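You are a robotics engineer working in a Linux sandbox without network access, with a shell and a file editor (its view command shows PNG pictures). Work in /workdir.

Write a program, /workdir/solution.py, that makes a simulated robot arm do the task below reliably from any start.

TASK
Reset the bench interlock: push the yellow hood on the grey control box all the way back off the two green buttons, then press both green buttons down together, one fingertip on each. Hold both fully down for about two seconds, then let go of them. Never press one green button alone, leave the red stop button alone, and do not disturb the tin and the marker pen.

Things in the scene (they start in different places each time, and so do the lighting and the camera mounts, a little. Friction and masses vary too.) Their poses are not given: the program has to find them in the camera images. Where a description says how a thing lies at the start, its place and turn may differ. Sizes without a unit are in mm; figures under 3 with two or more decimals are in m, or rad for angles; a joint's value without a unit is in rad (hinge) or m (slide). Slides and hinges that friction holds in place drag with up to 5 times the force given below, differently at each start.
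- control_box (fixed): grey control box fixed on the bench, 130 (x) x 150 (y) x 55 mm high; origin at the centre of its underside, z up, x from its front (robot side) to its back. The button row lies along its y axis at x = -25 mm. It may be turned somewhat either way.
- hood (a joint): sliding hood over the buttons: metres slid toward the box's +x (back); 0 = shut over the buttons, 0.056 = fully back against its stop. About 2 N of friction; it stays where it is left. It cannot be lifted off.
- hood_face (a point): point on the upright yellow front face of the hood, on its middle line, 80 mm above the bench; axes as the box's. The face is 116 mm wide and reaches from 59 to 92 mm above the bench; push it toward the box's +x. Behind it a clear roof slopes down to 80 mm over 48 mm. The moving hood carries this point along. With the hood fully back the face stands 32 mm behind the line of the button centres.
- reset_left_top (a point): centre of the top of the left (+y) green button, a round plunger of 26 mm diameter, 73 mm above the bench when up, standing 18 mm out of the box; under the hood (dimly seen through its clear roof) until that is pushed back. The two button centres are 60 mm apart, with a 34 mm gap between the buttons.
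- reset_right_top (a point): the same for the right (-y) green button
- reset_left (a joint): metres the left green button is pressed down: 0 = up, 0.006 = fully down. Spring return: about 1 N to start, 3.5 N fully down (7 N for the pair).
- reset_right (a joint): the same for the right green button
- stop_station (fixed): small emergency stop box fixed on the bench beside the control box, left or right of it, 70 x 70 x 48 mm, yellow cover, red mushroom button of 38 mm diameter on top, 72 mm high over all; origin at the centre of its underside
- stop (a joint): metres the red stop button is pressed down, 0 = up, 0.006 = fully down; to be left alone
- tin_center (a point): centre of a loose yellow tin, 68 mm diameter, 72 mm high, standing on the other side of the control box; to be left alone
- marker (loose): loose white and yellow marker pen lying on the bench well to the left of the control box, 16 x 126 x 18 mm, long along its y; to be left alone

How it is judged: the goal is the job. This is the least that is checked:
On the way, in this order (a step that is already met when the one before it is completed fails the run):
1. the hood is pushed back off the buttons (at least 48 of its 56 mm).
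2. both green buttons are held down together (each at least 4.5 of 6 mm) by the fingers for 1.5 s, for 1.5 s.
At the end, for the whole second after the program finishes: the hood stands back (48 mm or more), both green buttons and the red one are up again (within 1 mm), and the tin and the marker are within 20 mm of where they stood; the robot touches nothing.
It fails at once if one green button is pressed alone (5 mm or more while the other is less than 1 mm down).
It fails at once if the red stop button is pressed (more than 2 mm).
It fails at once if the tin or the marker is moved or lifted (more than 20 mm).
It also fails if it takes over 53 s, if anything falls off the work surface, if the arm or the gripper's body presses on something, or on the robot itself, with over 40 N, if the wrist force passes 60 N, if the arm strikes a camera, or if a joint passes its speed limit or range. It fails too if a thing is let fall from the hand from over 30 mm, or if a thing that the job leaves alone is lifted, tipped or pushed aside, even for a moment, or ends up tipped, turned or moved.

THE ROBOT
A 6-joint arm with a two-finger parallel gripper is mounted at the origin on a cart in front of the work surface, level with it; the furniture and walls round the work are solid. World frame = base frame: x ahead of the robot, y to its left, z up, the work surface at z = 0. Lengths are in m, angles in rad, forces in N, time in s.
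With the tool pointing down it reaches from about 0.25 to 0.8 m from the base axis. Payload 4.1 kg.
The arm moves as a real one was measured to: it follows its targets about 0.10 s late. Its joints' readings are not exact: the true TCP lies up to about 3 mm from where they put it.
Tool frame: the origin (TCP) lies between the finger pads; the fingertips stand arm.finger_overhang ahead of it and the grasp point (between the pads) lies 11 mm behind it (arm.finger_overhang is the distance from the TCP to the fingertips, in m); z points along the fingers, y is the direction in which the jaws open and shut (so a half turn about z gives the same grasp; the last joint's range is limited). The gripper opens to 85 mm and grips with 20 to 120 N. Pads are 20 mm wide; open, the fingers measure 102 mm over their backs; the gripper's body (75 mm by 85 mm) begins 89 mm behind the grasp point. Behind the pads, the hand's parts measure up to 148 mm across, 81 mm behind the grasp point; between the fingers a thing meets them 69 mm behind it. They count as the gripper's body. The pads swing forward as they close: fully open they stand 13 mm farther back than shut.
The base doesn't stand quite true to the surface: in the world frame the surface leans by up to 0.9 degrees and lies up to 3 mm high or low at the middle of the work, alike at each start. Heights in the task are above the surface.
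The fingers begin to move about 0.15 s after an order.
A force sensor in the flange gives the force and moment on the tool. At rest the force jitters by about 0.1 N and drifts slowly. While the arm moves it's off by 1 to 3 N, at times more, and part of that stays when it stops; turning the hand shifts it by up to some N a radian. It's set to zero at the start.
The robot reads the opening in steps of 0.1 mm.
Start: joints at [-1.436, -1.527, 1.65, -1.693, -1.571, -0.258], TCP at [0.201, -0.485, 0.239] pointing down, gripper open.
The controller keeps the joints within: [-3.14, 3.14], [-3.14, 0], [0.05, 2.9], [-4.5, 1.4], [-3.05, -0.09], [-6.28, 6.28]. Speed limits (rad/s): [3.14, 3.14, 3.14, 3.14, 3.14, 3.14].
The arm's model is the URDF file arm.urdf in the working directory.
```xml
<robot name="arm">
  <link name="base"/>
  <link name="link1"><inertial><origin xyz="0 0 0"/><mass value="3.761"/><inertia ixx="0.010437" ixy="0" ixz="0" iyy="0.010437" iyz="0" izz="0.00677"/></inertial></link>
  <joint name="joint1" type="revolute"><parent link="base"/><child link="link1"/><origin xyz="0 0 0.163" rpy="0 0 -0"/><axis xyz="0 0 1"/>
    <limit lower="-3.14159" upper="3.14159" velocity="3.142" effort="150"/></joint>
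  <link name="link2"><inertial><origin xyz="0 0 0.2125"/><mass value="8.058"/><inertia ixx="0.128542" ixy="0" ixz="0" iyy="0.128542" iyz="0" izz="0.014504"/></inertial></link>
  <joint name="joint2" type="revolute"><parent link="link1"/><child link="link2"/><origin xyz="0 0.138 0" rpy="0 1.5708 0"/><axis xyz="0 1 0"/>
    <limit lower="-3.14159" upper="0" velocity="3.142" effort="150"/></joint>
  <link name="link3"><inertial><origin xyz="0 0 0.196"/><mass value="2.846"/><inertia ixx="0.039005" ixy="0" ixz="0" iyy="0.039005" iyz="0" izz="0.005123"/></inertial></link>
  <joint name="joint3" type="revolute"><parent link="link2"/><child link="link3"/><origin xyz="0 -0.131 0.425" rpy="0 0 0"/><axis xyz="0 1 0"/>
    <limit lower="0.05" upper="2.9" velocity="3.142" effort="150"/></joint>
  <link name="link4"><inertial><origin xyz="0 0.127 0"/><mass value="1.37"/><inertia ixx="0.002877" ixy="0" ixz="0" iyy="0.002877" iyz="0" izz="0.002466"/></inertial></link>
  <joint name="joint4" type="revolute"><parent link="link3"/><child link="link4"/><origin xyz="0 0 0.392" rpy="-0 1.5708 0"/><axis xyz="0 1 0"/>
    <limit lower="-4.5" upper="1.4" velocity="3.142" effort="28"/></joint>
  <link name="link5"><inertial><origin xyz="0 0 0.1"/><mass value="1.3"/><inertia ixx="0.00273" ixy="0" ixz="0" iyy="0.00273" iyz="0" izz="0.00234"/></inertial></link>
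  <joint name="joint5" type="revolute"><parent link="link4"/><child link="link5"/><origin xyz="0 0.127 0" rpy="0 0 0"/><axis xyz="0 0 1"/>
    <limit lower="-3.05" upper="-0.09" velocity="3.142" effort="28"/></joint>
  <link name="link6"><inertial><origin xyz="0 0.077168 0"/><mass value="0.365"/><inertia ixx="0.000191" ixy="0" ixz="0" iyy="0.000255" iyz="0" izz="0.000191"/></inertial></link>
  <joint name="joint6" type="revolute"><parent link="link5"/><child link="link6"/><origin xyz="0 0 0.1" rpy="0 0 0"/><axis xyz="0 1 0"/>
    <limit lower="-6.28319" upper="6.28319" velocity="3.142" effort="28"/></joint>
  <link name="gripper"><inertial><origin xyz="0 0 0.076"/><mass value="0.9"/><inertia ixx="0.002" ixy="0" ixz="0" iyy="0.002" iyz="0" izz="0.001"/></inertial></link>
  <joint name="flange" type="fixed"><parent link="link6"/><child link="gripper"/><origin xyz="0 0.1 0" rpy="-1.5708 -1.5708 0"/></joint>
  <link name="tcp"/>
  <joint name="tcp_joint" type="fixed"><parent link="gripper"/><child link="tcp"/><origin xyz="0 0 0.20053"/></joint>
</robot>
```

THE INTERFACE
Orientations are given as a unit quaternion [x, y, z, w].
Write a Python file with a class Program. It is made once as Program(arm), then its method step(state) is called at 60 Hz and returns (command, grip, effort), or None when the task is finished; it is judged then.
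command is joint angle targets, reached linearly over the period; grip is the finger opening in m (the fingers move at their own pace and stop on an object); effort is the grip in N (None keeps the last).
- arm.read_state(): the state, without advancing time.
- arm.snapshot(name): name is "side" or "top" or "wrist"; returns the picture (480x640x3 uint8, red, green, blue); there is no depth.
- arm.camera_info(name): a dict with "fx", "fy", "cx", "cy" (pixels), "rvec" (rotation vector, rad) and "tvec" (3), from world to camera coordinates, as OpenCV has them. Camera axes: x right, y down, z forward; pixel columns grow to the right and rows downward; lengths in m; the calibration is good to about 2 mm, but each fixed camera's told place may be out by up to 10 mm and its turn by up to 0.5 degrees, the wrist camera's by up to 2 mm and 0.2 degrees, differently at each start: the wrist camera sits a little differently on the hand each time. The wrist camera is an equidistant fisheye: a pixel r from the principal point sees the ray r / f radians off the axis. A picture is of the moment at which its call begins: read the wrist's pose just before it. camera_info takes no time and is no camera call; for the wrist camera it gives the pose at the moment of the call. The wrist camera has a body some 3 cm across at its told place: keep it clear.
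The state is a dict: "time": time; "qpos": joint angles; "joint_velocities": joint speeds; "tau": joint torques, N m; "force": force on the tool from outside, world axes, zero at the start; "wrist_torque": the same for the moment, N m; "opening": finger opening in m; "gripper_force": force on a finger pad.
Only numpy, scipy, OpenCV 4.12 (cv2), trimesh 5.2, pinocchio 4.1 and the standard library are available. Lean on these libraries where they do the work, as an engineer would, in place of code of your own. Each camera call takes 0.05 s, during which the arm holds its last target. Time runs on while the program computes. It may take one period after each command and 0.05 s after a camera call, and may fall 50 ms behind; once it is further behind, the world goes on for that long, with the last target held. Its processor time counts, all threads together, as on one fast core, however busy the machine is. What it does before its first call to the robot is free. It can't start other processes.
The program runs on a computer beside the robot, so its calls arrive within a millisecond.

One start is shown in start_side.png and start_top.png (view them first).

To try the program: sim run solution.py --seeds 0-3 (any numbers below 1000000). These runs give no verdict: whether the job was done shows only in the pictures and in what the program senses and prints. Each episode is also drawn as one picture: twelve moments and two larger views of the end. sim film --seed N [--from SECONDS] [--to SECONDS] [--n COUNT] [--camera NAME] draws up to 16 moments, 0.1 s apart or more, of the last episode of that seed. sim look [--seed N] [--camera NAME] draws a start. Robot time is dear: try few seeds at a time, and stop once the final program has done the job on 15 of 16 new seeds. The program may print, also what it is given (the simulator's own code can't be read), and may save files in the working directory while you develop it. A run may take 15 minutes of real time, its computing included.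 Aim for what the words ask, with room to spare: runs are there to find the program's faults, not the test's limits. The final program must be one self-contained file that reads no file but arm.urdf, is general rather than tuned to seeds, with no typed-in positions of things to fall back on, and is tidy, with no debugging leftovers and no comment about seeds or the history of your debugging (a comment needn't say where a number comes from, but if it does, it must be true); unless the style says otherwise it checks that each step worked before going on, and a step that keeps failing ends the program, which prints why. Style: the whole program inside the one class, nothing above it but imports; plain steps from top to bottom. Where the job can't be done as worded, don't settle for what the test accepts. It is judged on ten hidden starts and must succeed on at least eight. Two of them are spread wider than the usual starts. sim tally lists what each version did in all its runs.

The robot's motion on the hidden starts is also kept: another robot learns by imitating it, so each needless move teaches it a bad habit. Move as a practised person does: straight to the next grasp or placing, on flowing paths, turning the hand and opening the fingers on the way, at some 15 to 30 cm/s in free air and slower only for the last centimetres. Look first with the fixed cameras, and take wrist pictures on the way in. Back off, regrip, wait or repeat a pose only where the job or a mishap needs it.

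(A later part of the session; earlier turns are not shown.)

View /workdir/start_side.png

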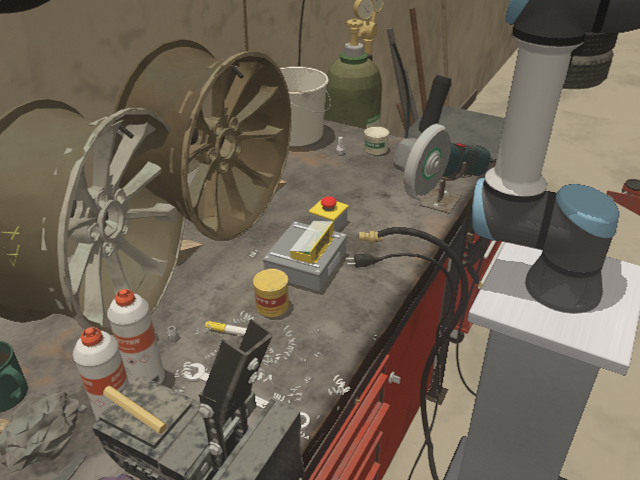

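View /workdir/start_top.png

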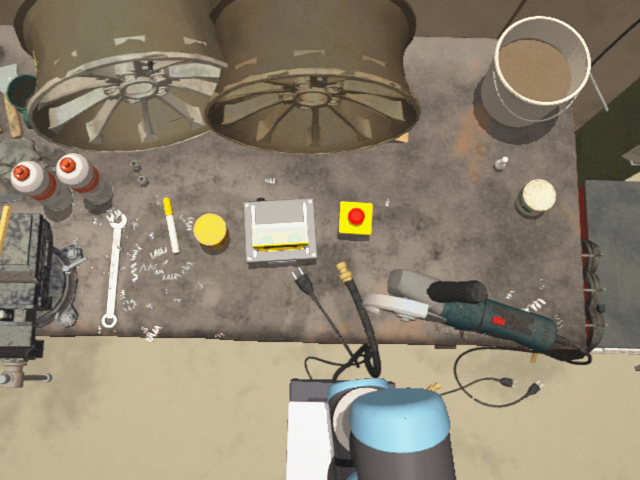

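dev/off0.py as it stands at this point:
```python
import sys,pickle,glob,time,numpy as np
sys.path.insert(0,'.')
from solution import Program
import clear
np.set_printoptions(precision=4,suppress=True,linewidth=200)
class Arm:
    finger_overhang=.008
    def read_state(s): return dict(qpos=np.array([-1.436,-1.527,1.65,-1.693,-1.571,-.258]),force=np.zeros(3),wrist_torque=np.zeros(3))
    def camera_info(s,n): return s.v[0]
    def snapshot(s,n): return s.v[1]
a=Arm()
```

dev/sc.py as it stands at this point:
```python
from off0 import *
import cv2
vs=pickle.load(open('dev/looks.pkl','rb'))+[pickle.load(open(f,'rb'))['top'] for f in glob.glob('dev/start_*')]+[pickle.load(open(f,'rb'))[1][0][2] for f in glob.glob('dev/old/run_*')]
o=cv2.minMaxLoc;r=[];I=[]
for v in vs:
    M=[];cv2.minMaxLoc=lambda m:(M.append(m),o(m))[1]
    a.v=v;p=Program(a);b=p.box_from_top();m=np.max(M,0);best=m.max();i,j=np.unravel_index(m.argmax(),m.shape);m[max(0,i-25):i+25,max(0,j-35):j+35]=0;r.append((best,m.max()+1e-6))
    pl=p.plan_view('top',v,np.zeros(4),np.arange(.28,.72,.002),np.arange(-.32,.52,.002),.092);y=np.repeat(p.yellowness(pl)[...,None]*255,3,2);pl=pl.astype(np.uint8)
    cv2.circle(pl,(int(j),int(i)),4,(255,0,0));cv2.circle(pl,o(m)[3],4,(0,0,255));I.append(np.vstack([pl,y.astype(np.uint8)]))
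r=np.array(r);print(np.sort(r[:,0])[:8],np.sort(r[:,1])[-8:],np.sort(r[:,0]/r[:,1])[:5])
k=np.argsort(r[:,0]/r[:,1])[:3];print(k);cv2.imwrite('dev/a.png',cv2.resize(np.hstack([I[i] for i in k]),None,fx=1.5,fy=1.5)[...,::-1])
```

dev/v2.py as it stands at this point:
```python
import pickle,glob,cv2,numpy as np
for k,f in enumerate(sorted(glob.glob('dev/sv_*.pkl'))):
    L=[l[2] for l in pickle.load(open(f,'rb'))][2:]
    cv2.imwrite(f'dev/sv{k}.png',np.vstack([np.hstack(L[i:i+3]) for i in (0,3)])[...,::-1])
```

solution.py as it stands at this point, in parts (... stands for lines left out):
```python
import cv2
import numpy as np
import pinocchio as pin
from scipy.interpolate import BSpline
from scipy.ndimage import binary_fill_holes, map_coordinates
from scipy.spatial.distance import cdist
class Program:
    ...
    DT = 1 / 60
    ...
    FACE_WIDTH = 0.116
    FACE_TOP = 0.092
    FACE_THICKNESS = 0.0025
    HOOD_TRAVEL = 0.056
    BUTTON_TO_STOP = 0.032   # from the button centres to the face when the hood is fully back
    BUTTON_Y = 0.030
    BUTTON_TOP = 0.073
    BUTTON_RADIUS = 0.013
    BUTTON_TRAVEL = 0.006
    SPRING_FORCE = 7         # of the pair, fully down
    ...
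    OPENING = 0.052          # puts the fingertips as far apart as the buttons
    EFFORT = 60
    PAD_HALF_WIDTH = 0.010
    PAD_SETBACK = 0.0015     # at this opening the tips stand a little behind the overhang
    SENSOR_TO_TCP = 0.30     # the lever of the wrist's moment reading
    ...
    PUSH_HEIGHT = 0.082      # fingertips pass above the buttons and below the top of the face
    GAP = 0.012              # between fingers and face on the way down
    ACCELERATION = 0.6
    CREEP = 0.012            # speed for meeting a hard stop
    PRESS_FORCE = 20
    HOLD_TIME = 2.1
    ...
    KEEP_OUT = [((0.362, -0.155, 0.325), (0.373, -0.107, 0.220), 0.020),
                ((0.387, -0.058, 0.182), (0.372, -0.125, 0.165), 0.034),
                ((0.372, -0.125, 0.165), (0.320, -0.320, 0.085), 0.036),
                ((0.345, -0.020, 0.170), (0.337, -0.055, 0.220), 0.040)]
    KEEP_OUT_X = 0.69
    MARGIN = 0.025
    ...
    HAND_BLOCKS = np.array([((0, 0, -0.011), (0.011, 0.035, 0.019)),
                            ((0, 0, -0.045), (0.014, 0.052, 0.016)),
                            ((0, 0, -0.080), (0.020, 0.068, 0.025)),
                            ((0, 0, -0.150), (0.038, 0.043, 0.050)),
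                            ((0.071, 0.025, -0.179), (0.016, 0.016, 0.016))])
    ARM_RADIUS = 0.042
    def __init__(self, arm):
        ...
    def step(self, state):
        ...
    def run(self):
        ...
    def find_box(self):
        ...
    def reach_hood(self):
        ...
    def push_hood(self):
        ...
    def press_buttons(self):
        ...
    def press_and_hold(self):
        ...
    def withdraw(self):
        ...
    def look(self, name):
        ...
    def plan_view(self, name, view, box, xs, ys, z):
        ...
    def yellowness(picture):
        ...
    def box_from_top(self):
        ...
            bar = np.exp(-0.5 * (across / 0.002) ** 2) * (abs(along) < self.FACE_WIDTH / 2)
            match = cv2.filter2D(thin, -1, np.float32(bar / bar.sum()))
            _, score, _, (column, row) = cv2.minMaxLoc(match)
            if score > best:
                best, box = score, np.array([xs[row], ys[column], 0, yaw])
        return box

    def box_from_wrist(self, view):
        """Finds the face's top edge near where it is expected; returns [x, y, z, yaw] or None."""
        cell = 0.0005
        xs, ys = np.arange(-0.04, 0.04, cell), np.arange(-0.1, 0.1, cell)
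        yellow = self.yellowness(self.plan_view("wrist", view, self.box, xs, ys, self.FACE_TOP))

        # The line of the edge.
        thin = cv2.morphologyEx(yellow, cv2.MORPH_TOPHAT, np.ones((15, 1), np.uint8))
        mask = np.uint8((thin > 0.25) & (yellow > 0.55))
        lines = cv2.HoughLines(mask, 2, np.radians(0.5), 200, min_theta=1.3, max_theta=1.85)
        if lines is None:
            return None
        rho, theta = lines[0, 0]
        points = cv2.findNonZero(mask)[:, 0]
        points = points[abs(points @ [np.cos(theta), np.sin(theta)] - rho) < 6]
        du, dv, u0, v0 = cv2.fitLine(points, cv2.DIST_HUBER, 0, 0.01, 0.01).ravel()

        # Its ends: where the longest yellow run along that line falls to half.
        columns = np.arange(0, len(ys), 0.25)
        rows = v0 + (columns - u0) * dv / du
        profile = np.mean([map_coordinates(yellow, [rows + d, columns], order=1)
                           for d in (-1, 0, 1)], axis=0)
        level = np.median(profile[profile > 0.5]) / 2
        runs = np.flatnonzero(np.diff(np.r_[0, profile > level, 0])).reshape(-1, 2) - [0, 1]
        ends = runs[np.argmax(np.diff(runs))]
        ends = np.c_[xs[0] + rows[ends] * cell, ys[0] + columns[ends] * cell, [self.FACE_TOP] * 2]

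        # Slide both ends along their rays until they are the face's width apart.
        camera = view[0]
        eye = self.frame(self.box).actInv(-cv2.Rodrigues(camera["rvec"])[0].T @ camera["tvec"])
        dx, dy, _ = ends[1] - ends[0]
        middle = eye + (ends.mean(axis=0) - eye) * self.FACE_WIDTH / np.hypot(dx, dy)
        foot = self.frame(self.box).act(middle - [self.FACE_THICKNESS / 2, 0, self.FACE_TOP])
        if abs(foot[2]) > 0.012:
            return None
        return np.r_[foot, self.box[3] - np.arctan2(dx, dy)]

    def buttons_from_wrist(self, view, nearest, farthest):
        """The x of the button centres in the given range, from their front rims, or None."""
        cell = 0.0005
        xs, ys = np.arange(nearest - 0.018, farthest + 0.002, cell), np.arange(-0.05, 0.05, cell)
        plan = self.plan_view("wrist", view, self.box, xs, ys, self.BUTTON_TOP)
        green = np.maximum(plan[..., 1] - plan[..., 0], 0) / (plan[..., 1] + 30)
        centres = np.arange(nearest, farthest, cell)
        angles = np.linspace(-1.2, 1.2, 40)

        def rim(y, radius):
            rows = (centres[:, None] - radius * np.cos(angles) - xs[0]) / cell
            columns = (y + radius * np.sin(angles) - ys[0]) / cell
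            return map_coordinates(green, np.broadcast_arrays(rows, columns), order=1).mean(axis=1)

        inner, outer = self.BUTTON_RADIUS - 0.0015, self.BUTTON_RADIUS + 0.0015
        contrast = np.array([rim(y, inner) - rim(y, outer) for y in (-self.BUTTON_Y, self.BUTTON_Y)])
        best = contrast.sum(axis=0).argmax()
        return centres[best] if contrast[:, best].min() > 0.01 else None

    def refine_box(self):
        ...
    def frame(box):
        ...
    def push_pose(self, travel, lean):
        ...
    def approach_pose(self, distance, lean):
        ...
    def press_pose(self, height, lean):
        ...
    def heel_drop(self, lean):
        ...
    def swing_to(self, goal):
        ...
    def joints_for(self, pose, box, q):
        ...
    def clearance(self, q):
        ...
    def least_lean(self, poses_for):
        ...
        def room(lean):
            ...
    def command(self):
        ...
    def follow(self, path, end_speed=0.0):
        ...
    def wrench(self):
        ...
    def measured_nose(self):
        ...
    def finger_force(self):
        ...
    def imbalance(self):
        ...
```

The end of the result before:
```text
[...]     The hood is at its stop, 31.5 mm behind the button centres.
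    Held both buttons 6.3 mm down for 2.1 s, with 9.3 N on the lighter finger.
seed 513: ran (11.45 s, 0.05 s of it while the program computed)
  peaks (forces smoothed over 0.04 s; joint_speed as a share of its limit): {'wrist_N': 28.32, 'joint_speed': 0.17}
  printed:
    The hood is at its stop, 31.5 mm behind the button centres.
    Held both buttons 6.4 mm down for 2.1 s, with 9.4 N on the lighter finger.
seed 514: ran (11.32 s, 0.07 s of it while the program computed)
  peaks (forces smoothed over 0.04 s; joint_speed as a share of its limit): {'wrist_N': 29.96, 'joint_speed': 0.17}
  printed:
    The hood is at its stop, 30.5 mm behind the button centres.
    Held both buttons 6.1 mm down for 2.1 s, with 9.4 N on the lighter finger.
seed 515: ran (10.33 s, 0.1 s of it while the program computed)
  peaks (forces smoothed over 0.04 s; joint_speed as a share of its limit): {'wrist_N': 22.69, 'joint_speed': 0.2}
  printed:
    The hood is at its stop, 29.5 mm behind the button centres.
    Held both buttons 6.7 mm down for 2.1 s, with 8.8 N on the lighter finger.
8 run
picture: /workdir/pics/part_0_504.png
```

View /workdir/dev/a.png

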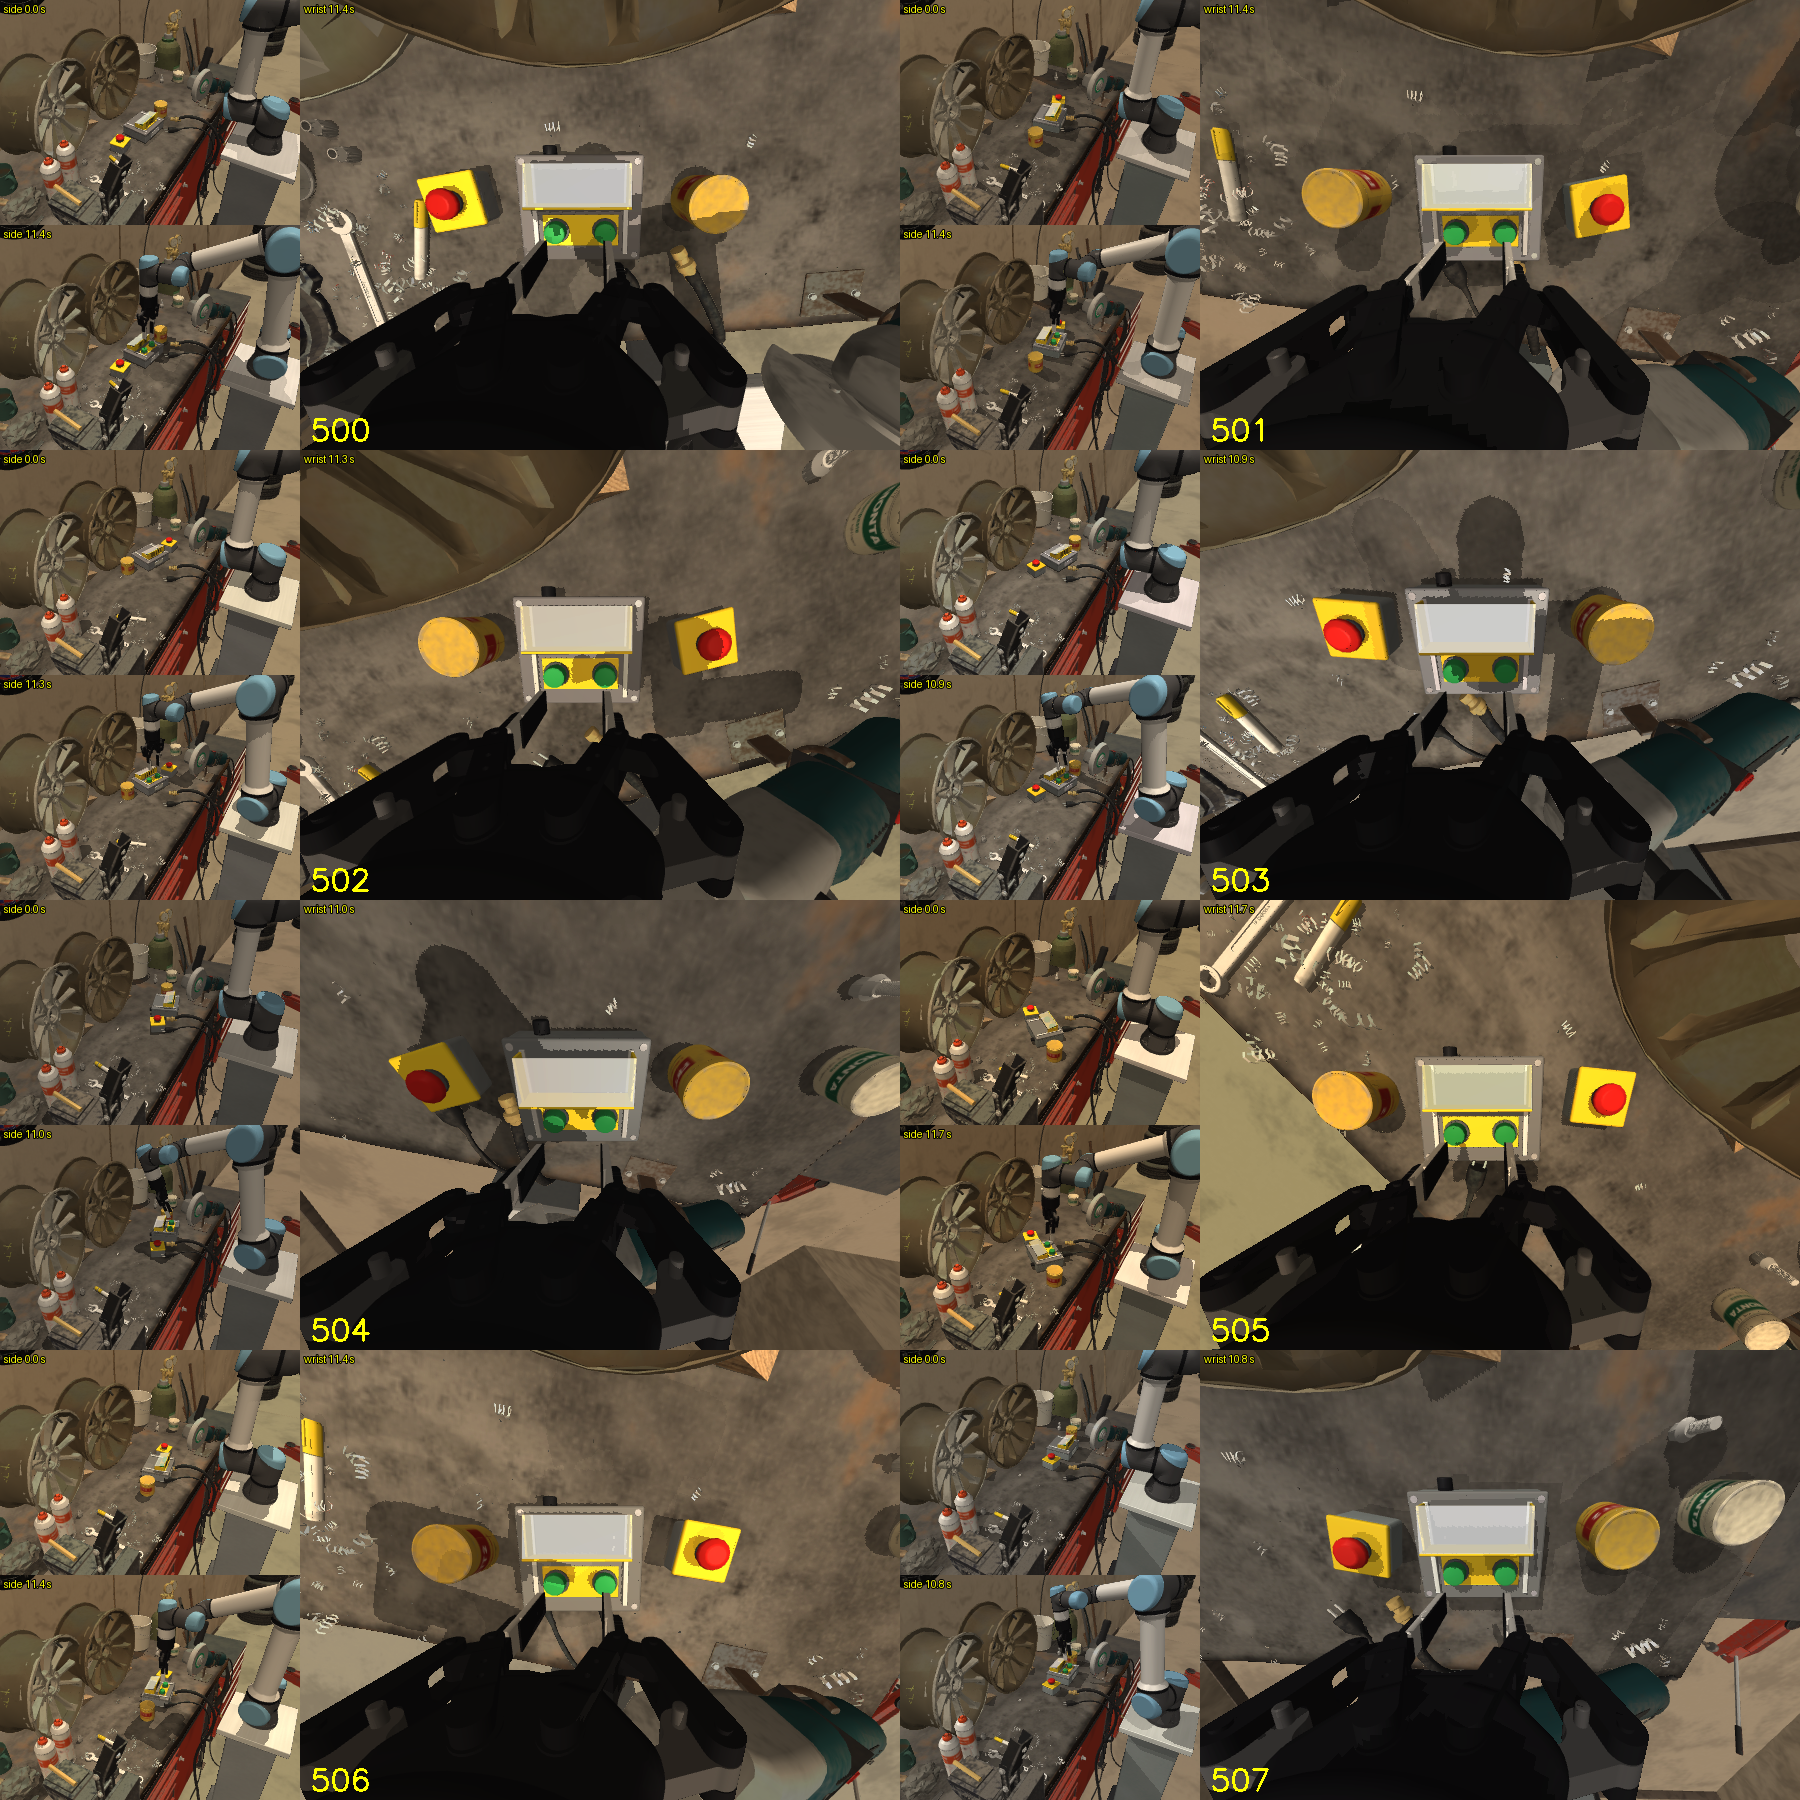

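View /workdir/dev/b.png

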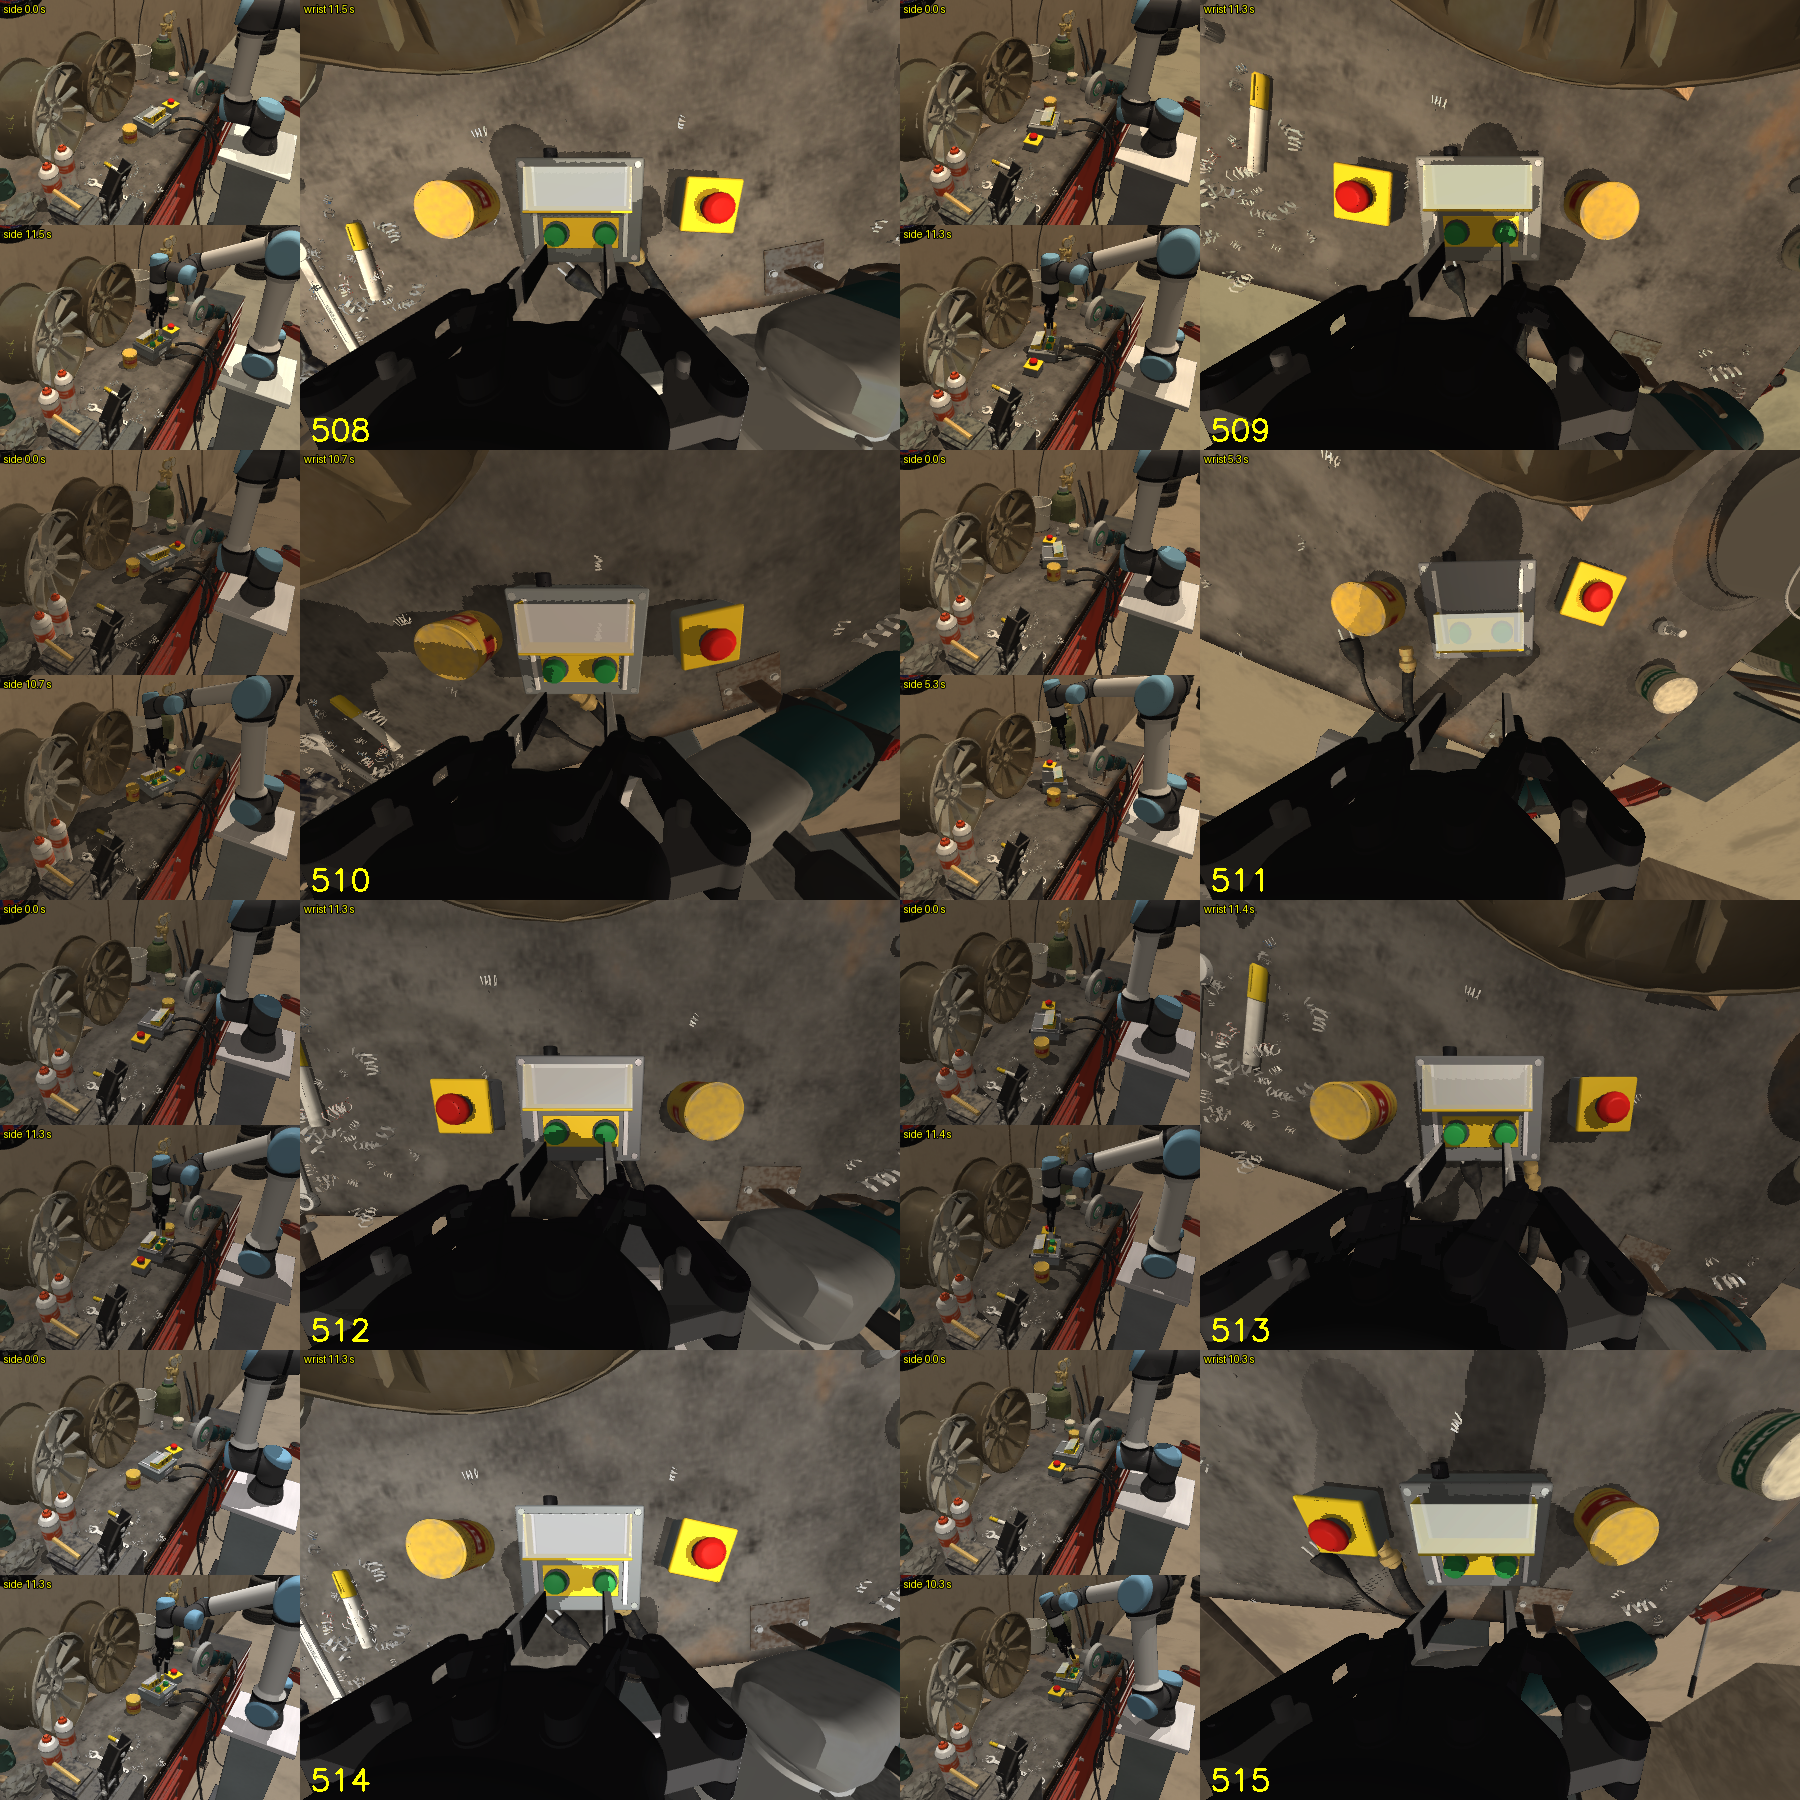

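```bash
cd /workdir; sim film --seed 511 --from 3.0 --to 3.6 --n 4 --camera wrist; python3 -c "
import cv2,glob
f=sorted(glob.glob('pics/part_*_511.png'))[-1];im=cv2.imread(f);print(im.shape);cv2.imwrite('dev/a.png',cv2.resize(im,None,fx=1.5,fy=1.5,interpolation=cv2.INTER_CUBIC))"
```

View /workdir/dev/a.png

View /workdir/pics/part_0_504.png

```text
picture: /workdir/pics/part_1_511.png
(900, 1200, 3)
```

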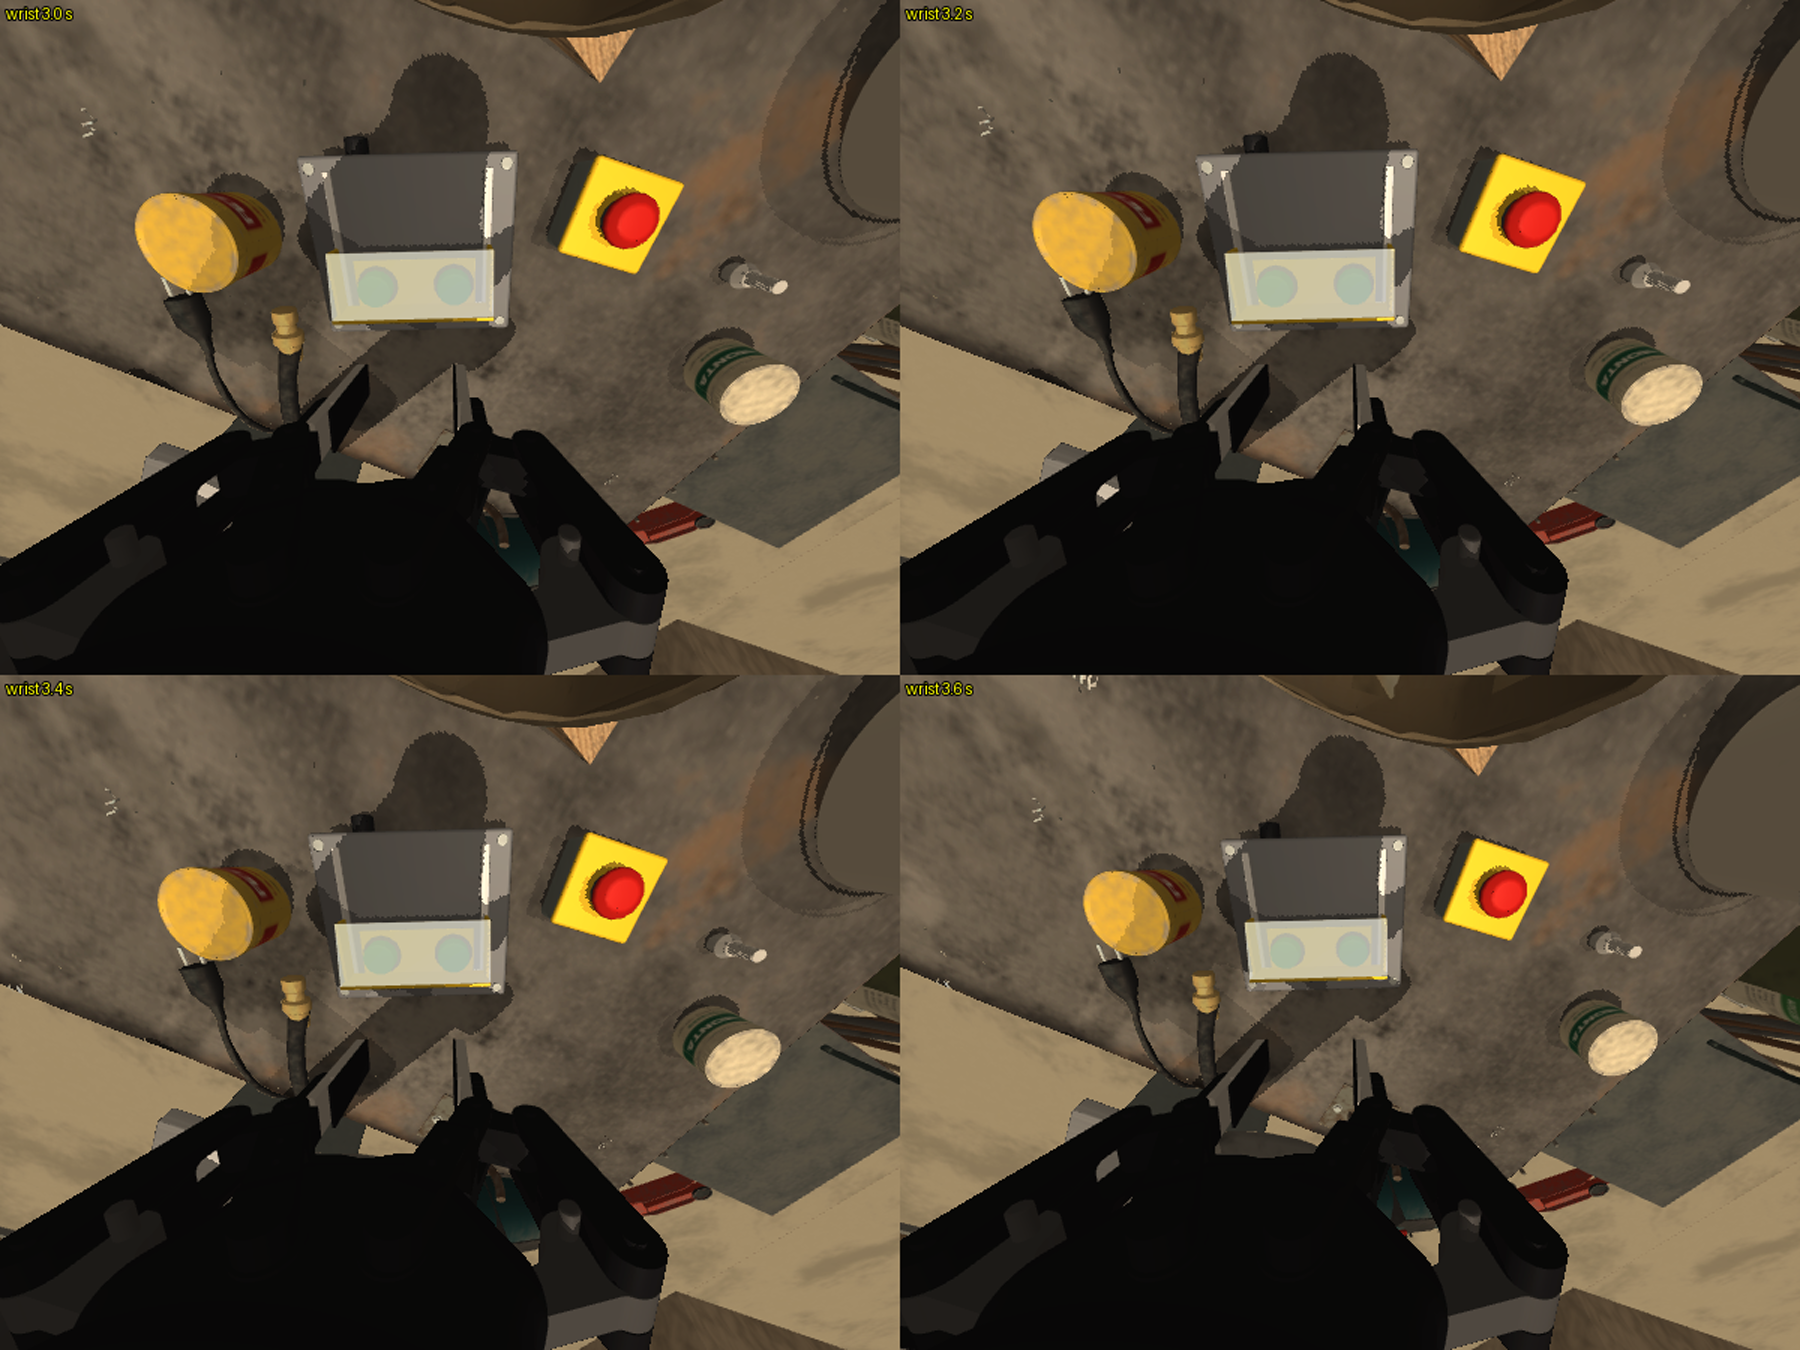

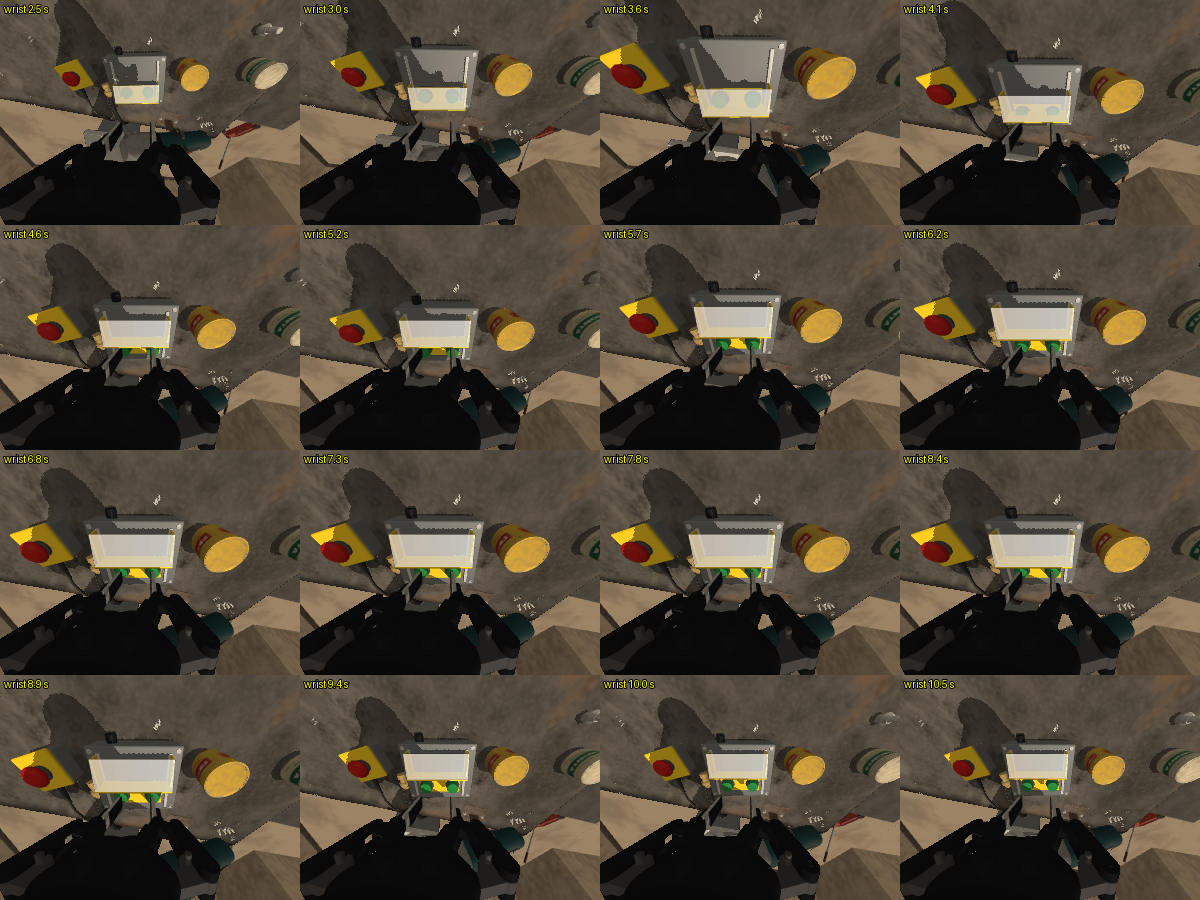

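```bash
cd /workdir; mv dev/run_* dev/old; cp solution.py dev/v1.py; cat solution.py dev/tail.py > t.py; sim run t.py --seeds 511; cat > dev/d.py <<'E'
from off0 import *
import cv2
L,V,box=pickle.load(open(glob.glob('dev/run_*')[0],'rb'));p=Program(a);I=[]
for v in V[1:3]:
    pl=p.plan_view('wrist',v[2],v[3],np.arange(-.04,.04,.0005),np.arange(-.1,.1,.0005),.092);y=p.yellowness(pl)
    print(y.max(0)[60:340:8].round(2));c=200;r=y[:,c].argmax();print(pl[r-8:r+9,c].T,y[r-8:r+9,c].round(2))
    I.append(np.vstack([pl,np.repeat(y[...,None]*255,3,2)]))
cv2.imwrite('dev/a.png',cv2.resize(np.hstack(I).astype(np.uint8),None,fx=2,fy=2)[...,::-1])
E
python3 dev/d.py
```

View /workdir/dev/a.png

```text
seed 511: ran (5.31 s, 0.06 s of it while the program computed)
  peaks (forces smoothed over 0.04 s; joint_speed as a share of its limit): {'wrist_N': 1.6, 'joint_speed': 0.18}
  printed:
    Stopped: the wrist camera does not show the hood.
    tag 113238117 box [ 0.524  -0.054   0.      0.5236]
seed 511 drawn, picture: /workdir/pics/film_38_511.png
1 run
[0.13 0.13 0.13 0.12 0.74 0.58 0.59 0.61 0.61 0.61 0.62 0.62 0.62 0.63 0.53 0.54 0.54 0.56 0.62 0.6  0.54 0.56 0.51 0.41 0.41 0.42 0.39 0.34 0.34 0.33 0.51 0.35 0.25 0.13 0.13]
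[[ 66.  67.  68.  66.  69.  76.  92. 106. 118. 131. 146. 163. 185. 205. 219. 223. 224.]
 [ 64.  65.  66.  63.  64.  70.  79.  87.  93. 105. 123. 146. 172. 197. 216. 221. 223.]
 [ 64.  63.  63.  61.  59.  59.  52.  41.  26.  41.  68. 104. 138. 169. 191. 200. 204.]] [0.   0.02 0.04 0.03 0.06 0.13 0.29 0.45 0.62 0.53 0.4  0.26 0.18 0.13 0.11 0.09 0.08]
[0.14 0.14 0.13 0.13 0.79 0.93 0.92 0.89 0.87 0.87 0.87 0.8  0.66 0.77 0.72 0.72 0.74 0.68 0.67 0.76 0.65 0.59 0.54 0.48 0.46 0.42 0.42 0.45 0.44 0.46 0.44 0.38 0.21 0.13 0.13]
[[ 66.  67.  65.  65.  69.  80.  99. 115. 127. 133. 145. 171. 198. 219. 222. 223. 223.]
 [ 61.  63.  63.  63.  64.  70.  82.  91.  99. 106. 123. 156. 190. 217. 221. 221. 221.]
 [ 60.  61.  61.  61.  59.  56.  44.  25.  13.  28.  68. 116. 160. 193. 201. 202. 201.]] [0.01 0.03 0.03 0.03 0.06 0.16 0.39 0.62 0.75 0.64 0.4  0.23 0.15 0.1  0.08 0.08 0.08]
```

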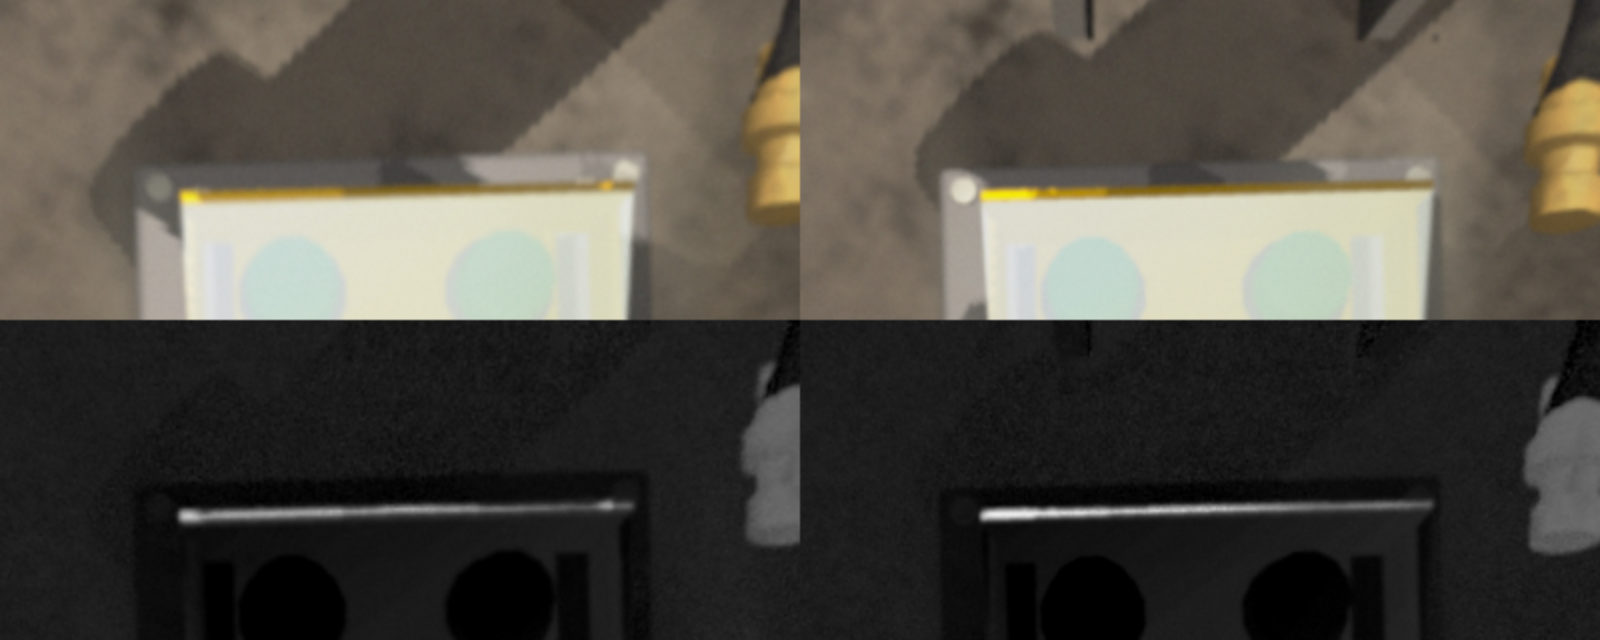

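```bash
cd /workdir; python3 - <<'E'
s=open('solution.py').read()
def between(a,b,new):
    global s
    i,j=s.index(a),s.index(b); s=s[:i]+new+s[j:]
between("    def box_from_wrist","    def buttons_from_wrist",'''    def box_from_wrist(self, view):
        """Finds the face's top edge near where it is expected; returns [x, y, z, yaw] or None."""
        cell = 0.0005
        xs, ys = np.arange(-0.04, 0.04, cell), np.arange(-0.1, 0.1, cell)
        yellow = self.yellowness(self.plan_view("wrist", view, self.box, xs, ys, self.FACE_TOP))
        rotation = cv2.Rodrigues(view[0]["rvec"])[0]
        eye = self.frame(self.box).actInv(-rotation.T @ view[0]["tvec"])

        # Thin lines that are yellower than their surroundings; in shade the edge is faint.
        ridge = cv2.morphologyEx(cv2.blur(yellow, (3, 3)), cv2.MORPH_TOPHAT, np.ones((17, 1)))
        mask = np.uint8(ridge > 0.12)
        lines = cv2.HoughLines(mask, 3, np.radians(1), 300, min_theta=1.3, max_theta=1.85)
        if lines is None:
            return None
        points = cv2.findNonZero(mask)[:, 0]
        for rho, theta in lines[:6, 0]:
            near = abs(points @ [np.cos(theta), np.sin(theta)] - rho) < 7
            ends = self.ridge_ends(ridge, points[near])
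            ends = np.c_[[xs[0], ys[0]] + ends * cell, [self.FACE_TOP] * 2]

            # Slide both ends along their rays until they are the face's width apart.
            dx, dy, _ = ends[1] - ends[0]
            middle = eye + (ends.mean(axis=0) - eye) * self.FACE_WIDTH / max(np.hypot(dx, dy), cell)
            foot = self.frame(self.box).act(middle - [self.FACE_THICKNESS / 2, 0, self.FACE_TOP])
            if abs(foot[2]) < 0.012:
                return np.r_[foot, self.box[3] - np.arctan2(dx, dy)]
        return None

    @staticmethod
    def ridge_ends(ridge, points):
        """The ends (row, column) of the longest ridge on the line through the points."""
        du, dv, u0, v0 = cv2.fitLine(points, cv2.DIST_HUBER, 0, 0.01, 0.01).ravel()
        columns = np.arange(0, ridge.shape[1], 0.25)
        rows = v0 + (columns - u0) * dv / du
        profile = np.mean([map_coordinates(ridge, [rows + d, columns], order=1)
                           for d in (-1, 0, 1)], axis=0)
        on = profile > 0.08
        runs = np.flatnonzero(np.diff(np.r_[0, on, 0])).reshape(-1, 2)
        if len(runs) == 0:
            return np.zeros((2, 2))
        first, last = runs[np.argmax(np.diff(runs))]
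        # Each end lies where the ridge falls to half its strength there.
        head, tail = profile[first:last][:40], profile[first:last][::-1][:40]
        ends = [first + np.argmax(head > head[-12:].mean() / 2),
                last - 1 - np.argmax(tail > tail[-12:].mean() / 2)]
        return np.c_[rows[ends], columns[ends]]

''')
open('solution.py','w').write(s)
E
cat > dev/st.py <<'E'
from off0 import *
import cv2,v1
C=[]
for f in sorted(glob.glob('dev/old/run_*'))+glob.glob('dev/run_*'):
    L,V,box=pickle.load(open(f,'rb'))
    for v in V[1:3]: C.append((f[-13:-4],v[2],v[3]))
for f in sorted(glob.glob('dev/sv_*.pkl')):
    for pp,c,im in pickle.load(open(f,'rb'))[5:]: C.append(('sv%.2f'%pp[2],(c,im),np.array([pp[0]+.035*np.cos(pp[3]),pp[1]+.035*np.sin(pp[3]),0,pp[3]])))
p=Program(a);o=v1.Program(a);rng=np.random.default_rng(0)
for n,v,b in C:
    p.box=o.box=b;t=time.time();r=p.box_from_wrist(v);t=time.time()-t;r0=o.box_from_wrist(v);E=[];bad=0
    for k in range(40):
        im=v[1].astype(np.float32)*rng.uniform(.55,1.15)*rng.uniform(.92,1.08,3)
        if k%2:
            y=p.yellowness(im);sh=(np.arange(640)>rng.uniform(150,400))*np.clip((y-.25)/.3,0,1);im*=1-.45*sh[...,None]
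        im=np.clip(cv2.GaussianBlur(im,(0,0),rng.uniform(.2,.7))+rng.normal(0,2,im.shape),0,255).astype(np.uint8)
        p.box=np.r_[r[:2]+rng.uniform(-.022,.022,2),0,r[3]+rng.uniform(-.1,.1)];e=p.box_from_wrist((v[0],im))
        if e is None: bad+=1
        else: E.append(e-r)
    print(n,r,'vs old',None if r0 is None else ((r-r0)*1000).round(1),'miss',bad,'worst',(abs(np.array(E)).max(0)*1000).round(1),'%.0f ms'%(t*1e3))
E
python3 dev/st.py
```

```text
137597414 [ 0.5314  0.1924 -0.0055  0.3431] vs old [ 0.2 -0.1  0.   0.3] miss 0 worst [0.2 0.2 0.9 2.1] 27 ms
137597414 [ 0.5313  0.1918 -0.0057  0.3443] vs old [ 0.1 -0.1 -0.3  1.4] miss 0 worst [0.2 0.2 0.6 3.6] 15 ms
177080927 [ 0.4576  0.1075 -0.0035  0.3764] vs old [ 0.1 -0.1  0.   0.9] miss 0 worst [0.2 0.2 1.  1.3] 16 ms
177080927 [ 0.458   0.107  -0.0015  0.3789] vs old [ 0.1 -0.  -0.5  3. ] miss 0 worst [0.2 0.2 0.7 4.8] 15 ms
393925102 [ 0.4359 -0.0899 -0.0064 -0.0621] vs old [-0.2 -0.1 -0.2  0.5] miss 0 worst [0.4 0.2 0.6 5.8] 17 ms
393925102 [ 0.4363 -0.0901 -0.0057 -0.0626] vs old [-0.2 -0.  -0.2  0. ] miss 0 worst [0.5 0.2 0.5 1.6] 15 ms
397901763 [ 0.4709 -0.0987 -0.0043  0.1987] vs old [-0.   0.1  0.  -0.2] miss 0 worst [0.4 0.2 0.7 3.7] 16 ms
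397901763 [ 0.4708 -0.0985 -0.0041  0.199 ] vs old [-0.3 -0.  -0.4 -1.1] miss 0 worst [0.3 0.2 0.3 5. ] 16 ms
855935942 [ 0.5518 -0.04   -0.0062  0.2617] vs old [-0.1 -0.1 -0.3  0.5] miss 0 worst [0.2 0.2 0.6 3.2] 20 ms
855935942 [ 0.5514 -0.0398 -0.0064  0.2616] vs old [-0.2 -0.  -0.5 -2.1] miss 0 worst [0.2 0.2 0.5 3.5] 12 ms
872106756 [ 0.4483 -0.0644 -0.0029  0.3671] vs old [0.4 0.1 0.2 6.4] miss 0 worst [0.5 0.2 0.7 2.2] 14 ms
872106756 [ 0.4482 -0.0646 -0.0027  0.3667] vs old [ 0.8  0.3  0.7 -3.6] miss 0 worst [0.5 0.3 0.5 1.4] 16 ms
974900585 [ 0.4723  0.28   -0.0031  0.9215] vs old [ 0.2  0.2  0.6 -0.3] miss 0 worst [0.2 0.2 1.  3.5] 15 ms
974900585 [ 0.4718  0.2798 -0.0034  0.9222] vs old [0.  0.  0.  0.9] miss 0 worst [0.3 0.2 0.7 3.6] 11 ms
113238117 [ 0.5267 -0.0501 -0.0052  0.5452] vs old None miss 0 worst [0.3 0.2 0.9 2.6] 12 ms
113238117 [ 0.526  -0.0502 -0.0056  0.5465] vs old None miss 0 worst [0.3 0.4 1.  3. ] 12 ms
sv0.22 [ 0.4581  0.1073 -0.0023  0.3755] vs old [ 0.2 -0.   0.3  1.3] miss 0 worst [0.2 0.2 1.3 2.3] 11 ms
sv0.17 [ 0.4581  0.1074 -0.0022  0.3776] vs old [ 0.2 -0.   0.   2.8] miss 0 worst [0.2 0.2 0.9 4. ] 12 ms
sv0.13 [ 0.4579  0.1074 -0.0021  0.3768] vs old [ 0.2 -0.1  0.   1.4] miss 0 worst [0.2 0.1 0.6 3.3] 16 ms
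sv0.22 [ 0.4697  0.0401 -0.004   0.0999] vs old [ 0.1 -0.  -0.3  0.7] miss 0 worst [0.1 0.2 0.8 3.7] 17 ms
sv0.17 [ 0.4695  0.0402 -0.0039  0.1   ] vs old [ 0.  -0.  -0.3  0.9] miss 0 worst [0.1 0.2 0.6 2.3] 15 ms
sv0.13 [ 0.4692  0.0405 -0.0038  0.0975] vs old [ 0.   0.  -0.  -1.4] miss 0 worst [0.2 0.1 0.5 2.8] 12 ms
```

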